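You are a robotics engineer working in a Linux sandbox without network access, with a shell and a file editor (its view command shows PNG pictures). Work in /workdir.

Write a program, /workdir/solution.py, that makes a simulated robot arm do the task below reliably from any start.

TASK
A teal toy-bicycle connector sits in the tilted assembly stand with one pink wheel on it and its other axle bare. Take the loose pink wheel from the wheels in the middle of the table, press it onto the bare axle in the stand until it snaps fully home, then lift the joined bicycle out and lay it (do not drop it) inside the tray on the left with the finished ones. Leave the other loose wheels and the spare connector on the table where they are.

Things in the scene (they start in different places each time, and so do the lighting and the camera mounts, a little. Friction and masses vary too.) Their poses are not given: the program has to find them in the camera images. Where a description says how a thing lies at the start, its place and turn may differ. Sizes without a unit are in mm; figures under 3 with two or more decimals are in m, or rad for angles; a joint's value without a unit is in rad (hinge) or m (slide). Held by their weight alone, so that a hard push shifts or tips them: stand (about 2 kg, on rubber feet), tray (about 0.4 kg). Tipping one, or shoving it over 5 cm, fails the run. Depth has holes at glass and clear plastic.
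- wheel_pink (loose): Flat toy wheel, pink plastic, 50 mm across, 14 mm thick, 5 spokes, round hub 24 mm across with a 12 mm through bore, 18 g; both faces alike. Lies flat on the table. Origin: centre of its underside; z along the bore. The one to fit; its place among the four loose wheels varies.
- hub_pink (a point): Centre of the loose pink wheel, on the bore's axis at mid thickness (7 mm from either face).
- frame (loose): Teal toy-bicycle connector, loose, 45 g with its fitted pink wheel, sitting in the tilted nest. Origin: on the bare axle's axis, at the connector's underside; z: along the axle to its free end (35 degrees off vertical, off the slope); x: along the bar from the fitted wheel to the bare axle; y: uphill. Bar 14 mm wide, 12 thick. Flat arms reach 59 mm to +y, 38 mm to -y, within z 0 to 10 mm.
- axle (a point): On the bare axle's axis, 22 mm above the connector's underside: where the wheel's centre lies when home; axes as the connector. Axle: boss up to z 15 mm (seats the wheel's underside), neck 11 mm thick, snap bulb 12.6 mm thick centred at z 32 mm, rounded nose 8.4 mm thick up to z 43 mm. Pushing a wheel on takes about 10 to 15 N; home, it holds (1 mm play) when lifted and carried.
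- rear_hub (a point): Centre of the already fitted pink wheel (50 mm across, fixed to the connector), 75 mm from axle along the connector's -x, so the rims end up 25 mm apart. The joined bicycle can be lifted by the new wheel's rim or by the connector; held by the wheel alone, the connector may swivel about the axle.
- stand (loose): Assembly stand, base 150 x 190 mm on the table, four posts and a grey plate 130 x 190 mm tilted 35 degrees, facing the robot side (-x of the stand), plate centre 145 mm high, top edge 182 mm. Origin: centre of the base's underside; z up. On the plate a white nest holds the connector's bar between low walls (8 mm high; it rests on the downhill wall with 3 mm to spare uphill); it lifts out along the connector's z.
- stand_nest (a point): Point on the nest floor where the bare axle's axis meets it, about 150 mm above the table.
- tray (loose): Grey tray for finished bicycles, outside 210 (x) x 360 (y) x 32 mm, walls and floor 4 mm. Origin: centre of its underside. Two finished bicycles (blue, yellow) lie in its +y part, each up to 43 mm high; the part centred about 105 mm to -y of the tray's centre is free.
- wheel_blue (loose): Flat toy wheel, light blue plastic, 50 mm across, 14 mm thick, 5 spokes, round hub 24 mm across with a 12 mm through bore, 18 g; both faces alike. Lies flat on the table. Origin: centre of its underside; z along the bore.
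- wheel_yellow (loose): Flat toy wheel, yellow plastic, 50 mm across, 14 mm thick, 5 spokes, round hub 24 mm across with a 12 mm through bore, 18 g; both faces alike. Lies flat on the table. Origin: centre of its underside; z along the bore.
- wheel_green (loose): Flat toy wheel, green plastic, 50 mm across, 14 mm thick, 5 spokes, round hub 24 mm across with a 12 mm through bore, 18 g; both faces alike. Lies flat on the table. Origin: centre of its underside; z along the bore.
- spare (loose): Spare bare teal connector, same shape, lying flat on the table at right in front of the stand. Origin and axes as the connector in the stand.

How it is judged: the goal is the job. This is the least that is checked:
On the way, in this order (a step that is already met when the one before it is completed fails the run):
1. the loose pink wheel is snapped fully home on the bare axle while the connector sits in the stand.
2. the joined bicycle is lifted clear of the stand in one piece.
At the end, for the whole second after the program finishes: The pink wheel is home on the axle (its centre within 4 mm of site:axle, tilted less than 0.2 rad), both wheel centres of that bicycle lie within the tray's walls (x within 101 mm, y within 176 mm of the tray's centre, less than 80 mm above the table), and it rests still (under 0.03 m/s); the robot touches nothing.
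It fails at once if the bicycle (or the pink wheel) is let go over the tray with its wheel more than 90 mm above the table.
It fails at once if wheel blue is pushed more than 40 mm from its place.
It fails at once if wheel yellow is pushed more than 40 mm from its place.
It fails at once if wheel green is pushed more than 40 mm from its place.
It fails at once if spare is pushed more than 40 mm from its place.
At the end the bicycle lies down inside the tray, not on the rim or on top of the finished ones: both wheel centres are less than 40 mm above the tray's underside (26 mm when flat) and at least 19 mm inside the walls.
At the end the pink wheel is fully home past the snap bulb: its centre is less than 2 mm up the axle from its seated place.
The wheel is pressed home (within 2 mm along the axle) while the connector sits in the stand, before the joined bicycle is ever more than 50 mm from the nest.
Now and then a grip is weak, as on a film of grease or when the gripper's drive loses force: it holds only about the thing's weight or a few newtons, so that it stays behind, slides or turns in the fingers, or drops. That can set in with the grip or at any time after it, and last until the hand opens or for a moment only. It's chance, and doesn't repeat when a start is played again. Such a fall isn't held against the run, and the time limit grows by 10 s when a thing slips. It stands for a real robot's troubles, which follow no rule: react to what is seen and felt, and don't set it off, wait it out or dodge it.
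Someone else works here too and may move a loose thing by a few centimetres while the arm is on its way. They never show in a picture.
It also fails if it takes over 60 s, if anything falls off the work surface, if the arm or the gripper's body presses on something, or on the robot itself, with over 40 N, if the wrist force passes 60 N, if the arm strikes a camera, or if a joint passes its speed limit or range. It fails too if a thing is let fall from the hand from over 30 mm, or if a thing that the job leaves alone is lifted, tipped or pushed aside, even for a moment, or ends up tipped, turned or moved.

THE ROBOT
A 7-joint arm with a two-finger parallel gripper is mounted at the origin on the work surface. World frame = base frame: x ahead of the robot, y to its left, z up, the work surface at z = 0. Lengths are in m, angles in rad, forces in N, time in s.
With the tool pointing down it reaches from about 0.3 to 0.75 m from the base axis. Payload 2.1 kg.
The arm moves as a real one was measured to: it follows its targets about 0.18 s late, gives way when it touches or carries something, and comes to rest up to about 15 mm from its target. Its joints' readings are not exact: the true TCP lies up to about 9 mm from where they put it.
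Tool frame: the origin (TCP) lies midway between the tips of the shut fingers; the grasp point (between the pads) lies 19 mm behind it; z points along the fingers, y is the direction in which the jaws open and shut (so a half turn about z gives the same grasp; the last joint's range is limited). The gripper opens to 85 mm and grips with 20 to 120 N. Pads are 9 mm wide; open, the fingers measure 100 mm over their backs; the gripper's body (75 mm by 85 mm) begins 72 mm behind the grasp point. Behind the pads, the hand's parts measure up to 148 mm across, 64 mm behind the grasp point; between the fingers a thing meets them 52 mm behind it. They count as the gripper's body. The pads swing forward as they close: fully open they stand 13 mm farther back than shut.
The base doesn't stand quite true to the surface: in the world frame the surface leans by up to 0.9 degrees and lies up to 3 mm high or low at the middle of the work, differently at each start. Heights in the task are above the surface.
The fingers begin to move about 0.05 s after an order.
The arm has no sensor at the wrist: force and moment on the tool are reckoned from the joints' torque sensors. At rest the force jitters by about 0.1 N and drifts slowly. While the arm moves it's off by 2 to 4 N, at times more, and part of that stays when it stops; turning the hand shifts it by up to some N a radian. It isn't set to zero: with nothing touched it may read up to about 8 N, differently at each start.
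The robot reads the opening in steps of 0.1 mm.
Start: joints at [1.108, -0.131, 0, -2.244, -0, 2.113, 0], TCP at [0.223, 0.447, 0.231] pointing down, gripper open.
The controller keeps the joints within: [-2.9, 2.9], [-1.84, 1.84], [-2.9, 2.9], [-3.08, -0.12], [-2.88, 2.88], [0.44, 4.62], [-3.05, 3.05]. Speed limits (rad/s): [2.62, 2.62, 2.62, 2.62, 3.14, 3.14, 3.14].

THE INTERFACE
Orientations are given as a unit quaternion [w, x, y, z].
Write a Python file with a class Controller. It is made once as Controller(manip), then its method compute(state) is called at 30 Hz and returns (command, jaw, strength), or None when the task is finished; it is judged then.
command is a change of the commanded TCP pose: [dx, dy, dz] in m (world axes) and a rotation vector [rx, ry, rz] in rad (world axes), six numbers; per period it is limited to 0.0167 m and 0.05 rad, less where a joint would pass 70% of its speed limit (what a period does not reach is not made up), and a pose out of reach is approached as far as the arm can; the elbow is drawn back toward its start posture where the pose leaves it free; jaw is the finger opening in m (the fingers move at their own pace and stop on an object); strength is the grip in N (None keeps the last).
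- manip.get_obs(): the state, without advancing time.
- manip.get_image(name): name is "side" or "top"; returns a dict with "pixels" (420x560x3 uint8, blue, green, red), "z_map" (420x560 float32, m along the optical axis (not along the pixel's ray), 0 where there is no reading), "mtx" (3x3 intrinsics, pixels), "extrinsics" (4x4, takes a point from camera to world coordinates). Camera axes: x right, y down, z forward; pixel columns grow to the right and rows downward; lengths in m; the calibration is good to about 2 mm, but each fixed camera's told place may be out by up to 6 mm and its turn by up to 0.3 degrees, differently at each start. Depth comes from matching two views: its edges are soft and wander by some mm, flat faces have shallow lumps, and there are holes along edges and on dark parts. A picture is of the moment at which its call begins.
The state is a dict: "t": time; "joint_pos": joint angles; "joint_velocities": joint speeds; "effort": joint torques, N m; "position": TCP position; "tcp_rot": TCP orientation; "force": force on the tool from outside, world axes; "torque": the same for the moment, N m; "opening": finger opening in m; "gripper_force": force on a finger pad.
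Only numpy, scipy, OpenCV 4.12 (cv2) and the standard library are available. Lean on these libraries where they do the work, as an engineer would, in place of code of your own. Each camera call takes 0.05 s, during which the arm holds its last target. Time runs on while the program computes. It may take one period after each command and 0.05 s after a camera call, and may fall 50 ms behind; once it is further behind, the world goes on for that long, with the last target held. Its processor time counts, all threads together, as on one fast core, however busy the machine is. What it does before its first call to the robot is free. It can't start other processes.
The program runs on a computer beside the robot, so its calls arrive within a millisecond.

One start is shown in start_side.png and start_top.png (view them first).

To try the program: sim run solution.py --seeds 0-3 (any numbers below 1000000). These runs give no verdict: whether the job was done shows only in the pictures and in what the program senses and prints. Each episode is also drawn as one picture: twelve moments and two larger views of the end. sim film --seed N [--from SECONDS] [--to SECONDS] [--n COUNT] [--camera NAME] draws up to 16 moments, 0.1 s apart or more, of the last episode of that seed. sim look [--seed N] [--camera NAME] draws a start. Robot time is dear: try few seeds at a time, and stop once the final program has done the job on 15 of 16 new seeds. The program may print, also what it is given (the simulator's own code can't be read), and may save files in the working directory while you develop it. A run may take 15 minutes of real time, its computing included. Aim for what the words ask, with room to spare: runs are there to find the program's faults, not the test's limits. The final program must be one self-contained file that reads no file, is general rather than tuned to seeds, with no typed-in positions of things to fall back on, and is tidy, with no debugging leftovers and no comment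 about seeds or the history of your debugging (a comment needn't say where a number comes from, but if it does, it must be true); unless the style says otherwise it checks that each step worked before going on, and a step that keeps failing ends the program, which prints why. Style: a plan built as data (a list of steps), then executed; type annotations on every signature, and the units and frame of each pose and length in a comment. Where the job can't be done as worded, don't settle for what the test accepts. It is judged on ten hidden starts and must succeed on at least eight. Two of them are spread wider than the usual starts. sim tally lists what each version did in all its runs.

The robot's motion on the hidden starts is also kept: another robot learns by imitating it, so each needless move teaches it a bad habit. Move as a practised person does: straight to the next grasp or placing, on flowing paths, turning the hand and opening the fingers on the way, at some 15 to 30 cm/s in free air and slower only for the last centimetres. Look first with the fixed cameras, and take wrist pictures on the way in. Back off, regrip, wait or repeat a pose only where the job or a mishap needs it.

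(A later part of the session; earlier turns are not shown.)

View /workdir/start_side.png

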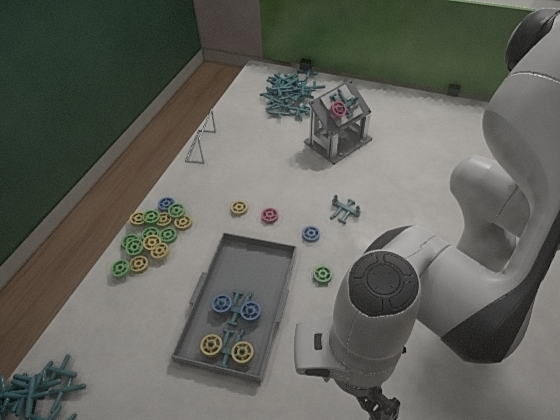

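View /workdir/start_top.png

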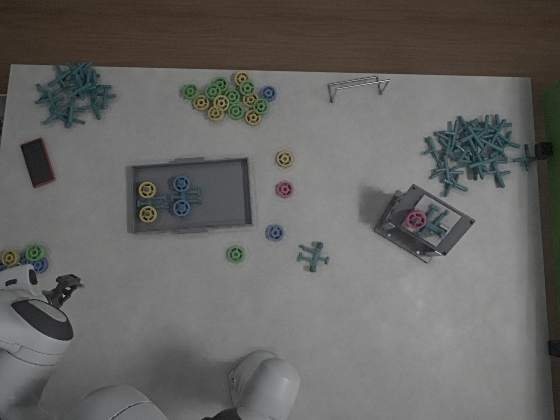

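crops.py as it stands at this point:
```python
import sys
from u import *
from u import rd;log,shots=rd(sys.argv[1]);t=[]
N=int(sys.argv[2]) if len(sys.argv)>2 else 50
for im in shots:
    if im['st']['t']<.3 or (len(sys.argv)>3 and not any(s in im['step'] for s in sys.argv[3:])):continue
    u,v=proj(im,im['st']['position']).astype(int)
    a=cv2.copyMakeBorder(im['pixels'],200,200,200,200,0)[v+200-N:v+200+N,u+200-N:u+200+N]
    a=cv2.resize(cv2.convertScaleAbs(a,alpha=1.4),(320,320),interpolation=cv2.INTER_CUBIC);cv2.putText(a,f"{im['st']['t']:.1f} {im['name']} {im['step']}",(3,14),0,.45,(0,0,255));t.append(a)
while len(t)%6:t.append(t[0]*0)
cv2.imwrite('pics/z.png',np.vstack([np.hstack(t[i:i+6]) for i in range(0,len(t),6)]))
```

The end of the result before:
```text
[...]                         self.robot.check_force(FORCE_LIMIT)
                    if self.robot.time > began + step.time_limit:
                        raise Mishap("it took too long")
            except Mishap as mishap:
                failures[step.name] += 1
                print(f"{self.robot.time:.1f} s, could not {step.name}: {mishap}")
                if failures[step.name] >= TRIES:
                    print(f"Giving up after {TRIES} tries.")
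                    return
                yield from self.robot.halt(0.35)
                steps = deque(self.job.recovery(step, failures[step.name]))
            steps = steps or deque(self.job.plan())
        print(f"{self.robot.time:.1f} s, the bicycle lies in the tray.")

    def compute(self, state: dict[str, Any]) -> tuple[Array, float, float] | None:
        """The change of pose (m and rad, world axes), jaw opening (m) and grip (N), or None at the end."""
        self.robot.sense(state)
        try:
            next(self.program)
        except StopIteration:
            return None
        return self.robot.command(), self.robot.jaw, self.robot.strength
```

```bash
cd /workdir && export OPENBLAS_NUM_THREADS=1 && md5sum solution.py && cat > ends.py <<'E'
import sys,glob,cv2,numpy as np
T=[]
for s in sys.argv[1:]:
    f=max(glob.glob(f'pics/film_*_{s}.png'),key=lambda p:int(p.split('_')[1]));a=cv2.imread(f)[675:]
    a=cv2.convertScaleAbs(np.hstack([a[60:340,30:530],a[90:450,740:1060][:280] if 0 else cv2.resize(a[90:450,700:1060],(280,280))]),alpha=1.3);cv2.putText(a,s,(3,18),0,.6,(0,0,255),2);T.append(a)
if len(T)%2:T.append(T[0]*0)
cv2.imwrite('pics/z.png',np.vstack([np.hstack(T[i:i+2]) for i in range(0,len(T),2)]))
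E
sim run solution.py --seeds 100-105 | grep -v drawn; python3 ends.py 100 101 102 103 104 105
```

View /workdir/pics/z.png

```text
dc444d46d6e0f7f15ec20cda0810f91e  solution.py
seed 100: ran (15.12 s, 0.09 s of it while the program computed)
  peaks (forces smoothed over 0.04 s; joint_speed as a share of its limit): {'wrist_N': 12.69, 'joint_speed': 0.53}
  printed:
    13.8 s, the bicycle lies in the tray.
seed 101: ran (15.4 s, 0.1 s of it while the program computed)
  peaks (forces smoothed over 0.04 s; joint_speed as a share of its limit): {'wrist_N': 11.33, 'joint_speed': 0.41}
  printed:
    14.1 s, the bicycle lies in the tray.
seed 102: ran (15.57 s, 0.07 s of it while the program computed)
  peaks (forces smoothed over 0.04 s; joint_speed as a share of its limit): {'wrist_N': 11.13, 'joint_speed': 0.37}; upsets: ['wheel_pink was moved 26 mm at 2.6 s']
  printed:
    14.3 s, the bicycle lies in the tray.
seed 103: ran (15.18 s, 0.1 s of it while the program computed)
  peaks (forces smoothed over 0.04 s; joint_speed as a share of its limit): {'wrist_N': 11.08, 'joint_speed': 0.33}; upsets: ['wheel_pink was moved 18 mm at 2.0 s']
  printed:
    13.9 s, the bicycle lies in the tray.
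seed 104: ran (15.79 s, 0.09 s of it while the program computed)
  peaks (forces smoothed over 0.04 s; joint_speed as a share of its limit): {'wrist_N': 11.57, 'joint_speed': 0.32}
  printed:
    14.5 s, the bicycle lies in the tray.
seed 105: ran (16.55 s, 0.18 s of it while the program computed)
  peaks (forces smoothed over 0.04 s; joint_speed as a share of its limit): {'wrist_N': 11.64, 'joint_speed': 0.31}; upsets: ['wheel_pink was moved 29 mm at 3.1 s']
  printed:
    15.2 s, the bicycle lies in the tray.
6 run
```

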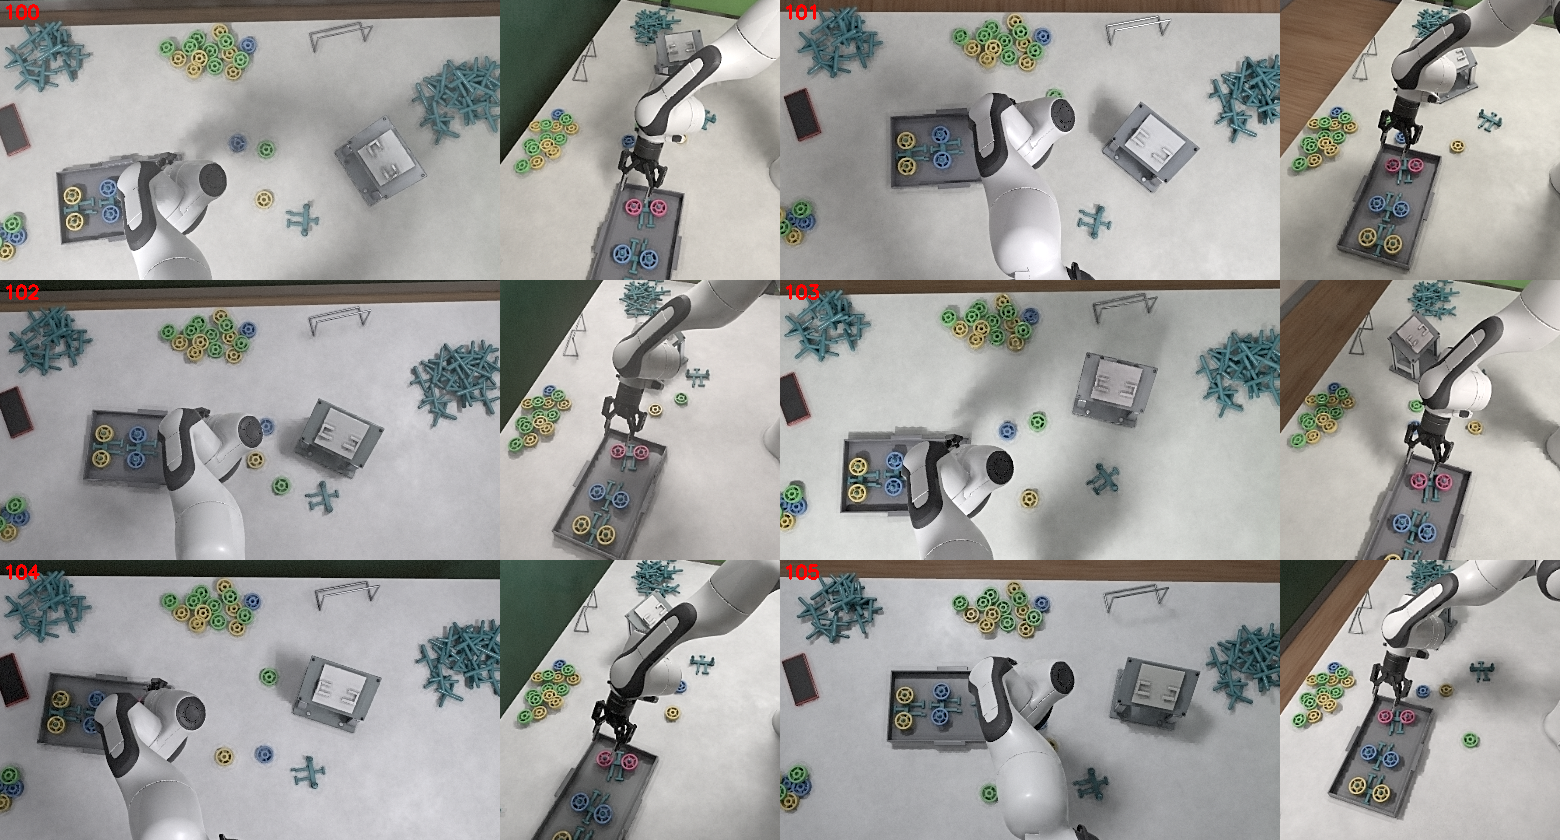

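```bash
cd /workdir && export OPENBLAS_NUM_THREADS=1 && sim run solution.py --seeds 106-110 | grep -v drawn; python3 ends.py 106 107 108 109 110
```

View /workdir/pics/z.png

```text
seed 106: ran (15.84 s, 0.17 s of it while the program computed)
  peaks (forces smoothed over 0.04 s; joint_speed as a share of its limit): {'wrist_N': 12.13, 'joint_speed': 0.31}
  printed:
    14.5 s, the bicycle lies in the tray.
seed 107: ran (15.97 s, 0.12 s of it while the program computed)
  peaks (forces smoothed over 0.04 s; joint_speed as a share of its limit): {'wrist_N': 11.37, 'joint_speed': 0.3}
  printed:
    14.7 s, the bicycle lies in the tray.
seed 108: ran (15.73 s, 0.12 s of it while the program computed)
  peaks (forces smoothed over 0.04 s; joint_speed as a share of its limit): {'wrist_N': 11.08, 'joint_speed': 0.29}; upsets: ['wheel_pink was moved 27 mm at 1.9 s']
  printed:
    14.4 s, the bicycle lies in the tray.
seed 109: ran (16.47 s, 0.17 s of it while the program computed)
  peaks (forces smoothed over 0.04 s; joint_speed as a share of its limit): {'wrist_N': 11.27, 'joint_speed': 0.45}
  printed:
    15.2 s, the bicycle lies in the tray.
seed 110: ran (16.22 s, 0.12 s of it while the program computed)
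  peaks (forces smoothed over 0.04 s; joint_speed as a share of its limit): {'wrist_N': 10.31, 'joint_speed': 0.32}
  printed:
    14.9 s, the bicycle lies in the tray.
5 run
```

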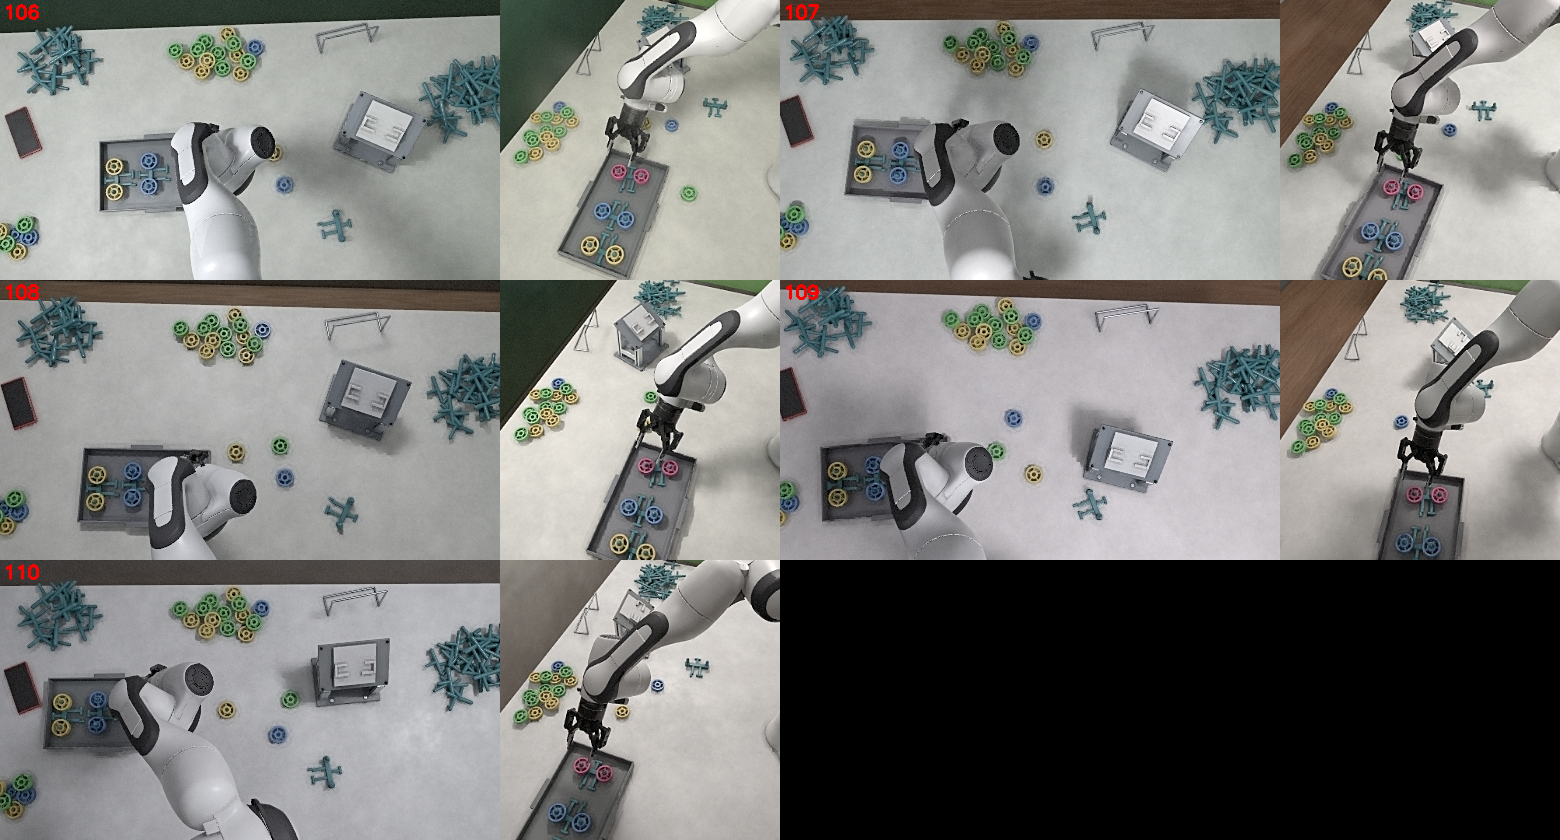

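```bash
cd /workdir && export OPENBLAS_NUM_THREADS=1 && md5sum solution.py && sim tally | tail -3 && if ls pics/film_*_111.png >/dev/null 2>&1; then echo "111 already ran"; else sim run solution.py --seeds 111-115 | grep -v drawn; fi; python3 ends.py 111 112 113 114 115; sim tally
```

View /workdir/pics/z.png

```text
dc444d46d6e0f7f15ec20cda0810f91e  solution.py
version 11, dev.py: 3 runs, on seeds 15-17; peak wrist force 44 N, highest fall 86 mm, largest shift of a thing to be left alone 0 mm
version 12, dev.py: 2 runs, on seeds 17-18; peak wrist force 12 N, highest fall 102 mm, largest shift of a thing to be left alone 0 mm
version 13, solution.py as it stands: 11 runs, on seeds 100-110; peak wrist force 13 N, highest fall 2 mm, largest shift of a thing to be left alone 0 mm
seed 111: ran (15.77 s, 0.1 s of it while the program computed)
  peaks (forces smoothed over 0.04 s; joint_speed as a share of its limit): {'wrist_N': 12.29, 'joint_speed': 0.36}
  printed:
    14.5 s, the bicycle lies in the tray.
seed 112: ran (15.1 s, 0.1 s of it while the program computed)
  peaks (forces smoothed over 0.04 s; joint_speed as a share of its limit): {'wrist_N': 12.76, 'joint_speed': 0.33}
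  printed:
    13.8 s, the bicycle lies in the tray.
seed 113: ran (15.99 s, 0.12 s of it while the program computed)
  peaks (forces smoothed over 0.04 s; joint_speed as a share of its limit): {'wrist_N': 10.68, 'joint_speed': 0.31}
  printed:
    14.7 s, the bicycle lies in the tray.
seed 114: ran (15.26 s, 0.09 s of it while the program computed)
  peaks (forces smoothed over 0.04 s; joint_speed as a share of its limit): {'wrist_N': 11.95, 'joint_speed': 0.34}
  printed:
    14.0 s, the bicycle lies in the tray.
seed 115: ran (15.94 s, 0.07 s of it while the program computed)
  peaks (forces smoothed over 0.04 s; joint_speed as a share of its limit): {'wrist_N': 11.24, 'joint_speed': 0.36}
  printed:
    14.6 s, the bicycle lies in the tray.
5 run
versions 1-1: 1 runs
version 2, cap.py: 11 runs, on seeds 1-11; peak wrist force 0 N, highest fall 0 mm, largest shift of a thing to be left alone 0 mm
version 3, ex1.py: 1 runs, on seeds 0; peak wrist force 15 N, highest fall 0 mm, largest shift of a thing to be left alone 0 mm
version 4, dev.py: 1 runs, on seeds 0; peak wrist force 25 N, highest fall 3 mm, largest shift of a thing to be left alone 0 mm
version 5, dev.py: 3 runs, on seeds 1-3; peak wrist force 61 N, highest fall 2 mm, largest shift of a thing to be left alone 0 mm
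version 6, dev.py: 2 runs, on seeds 1-2; peak wrist force 17 N, highest fall 2 mm, largest shift of a thing to be left alone 0 mm
version 7, dev.py: 2 runs, on seeds 4-5; peak wrist force 21 N, highest fall 2 mm, largest shift of a thing to be left alone 0 mm
version 8, dev.py: 6 runs, on seeds 6-11; peak wrist force 19 N, highest fall 155 mm, largest shift of a thing to be left alone 8 mm
version 9, dev.py: 3 runs, on seeds 12-14; peak wrist force 26 N, highest fall 164 mm, largest shift of a thing to be left alone 18 mm
version 10, dev.py: 3 runs, on seeds 4,9-10; peak wrist force 14 N, highest fall 2 mm, largest shift of a thing to be left alone 0 mm
version 11, dev.py: 3 runs, on seeds 15-17; peak wrist force 44 N, highest fall 86 mm, largest shift of a thing to be left alone 0 mm
version 12, dev.py: 2 runs, on seeds 17-18; peak wrist force 12 N, highest fall 102 mm, largest shift of a thing to be left alone 0 mm
version 13, solution.py as it stands: 16 runs, on seeds 100-115; peak wrist force 13 N, highest fall 2 mm, largest shift of a thing to be left alone 0 mm
```

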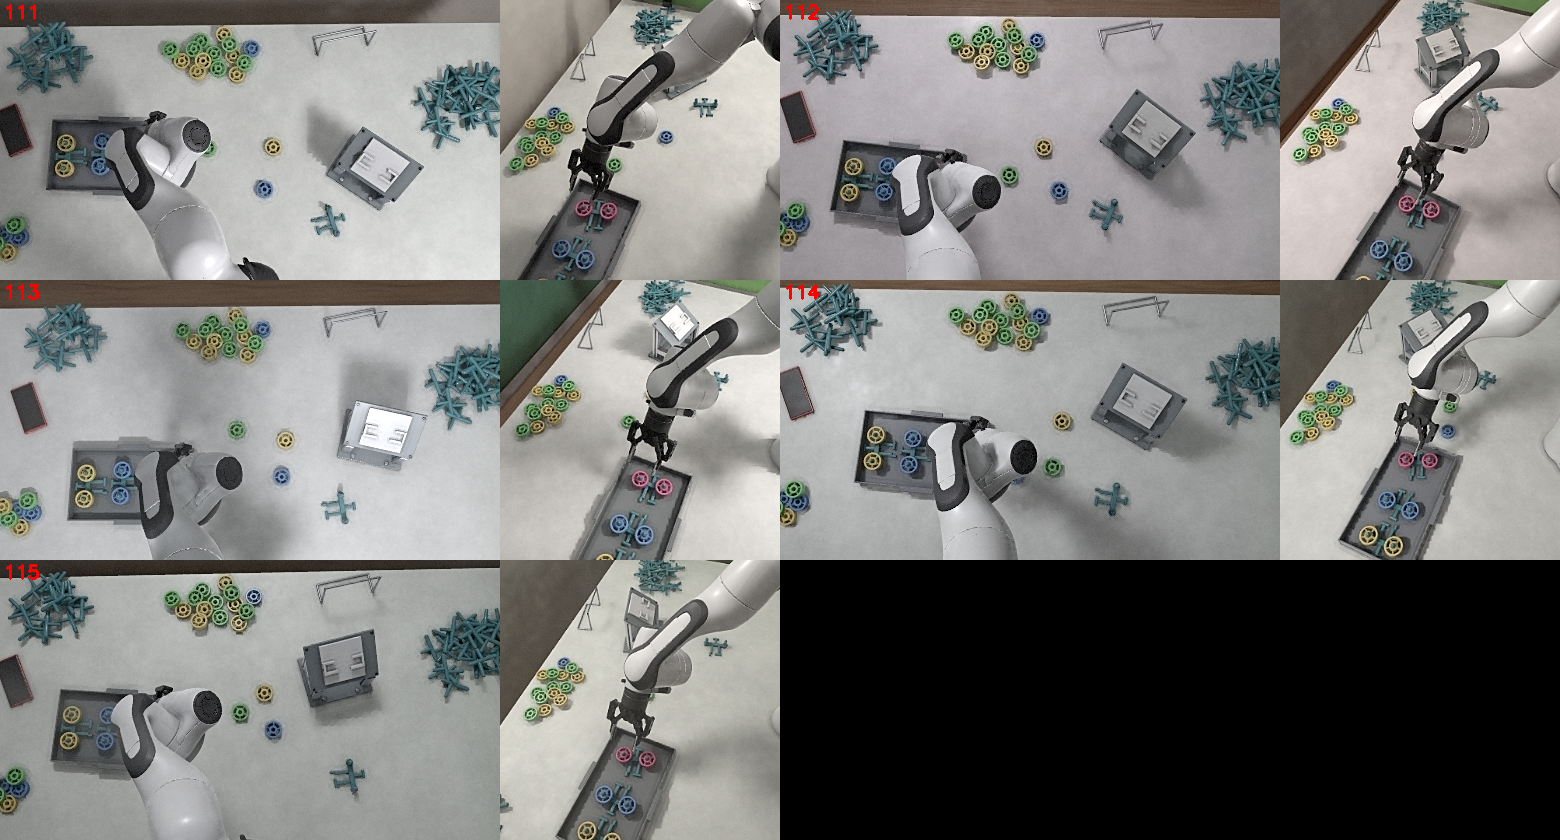

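```bash
cd /workdir && md5sum solution.py && grep -nEi "seed|debug|DBG|open\(|pickle|TODO|print\(" solution.py; grep -nE "^(import|from) " solution.py
```

```text
dc444d46d6e0f7f15ec20cda0810f91e  solution.py
1421:                print(f"{self.robot.time:.1f} s, could not {step.name}: {mishap}")
1423:                    print(f"Giving up after {TRIES} tries.")
1428:        print(f"{self.robot.time:.1f} s, the bicycle lies in the tray.")
13:from __future__ import annotations
15:from collections import Counter, deque
16:from collections.abc import Callable, Generator, Iterator, Sequence
17:from dataclasses import dataclass, replace
18:from functools import cached_property
19:from itertools import combinations, product
20:from typing import Any
22:import cv2
23:import numpy as np
24:from scipy.interpolate import BPoly
25:from scipy.optimize import least_squares
26:from scipy.spatial import KDTree
27:from scipy.spatial.transform import Rotation
```

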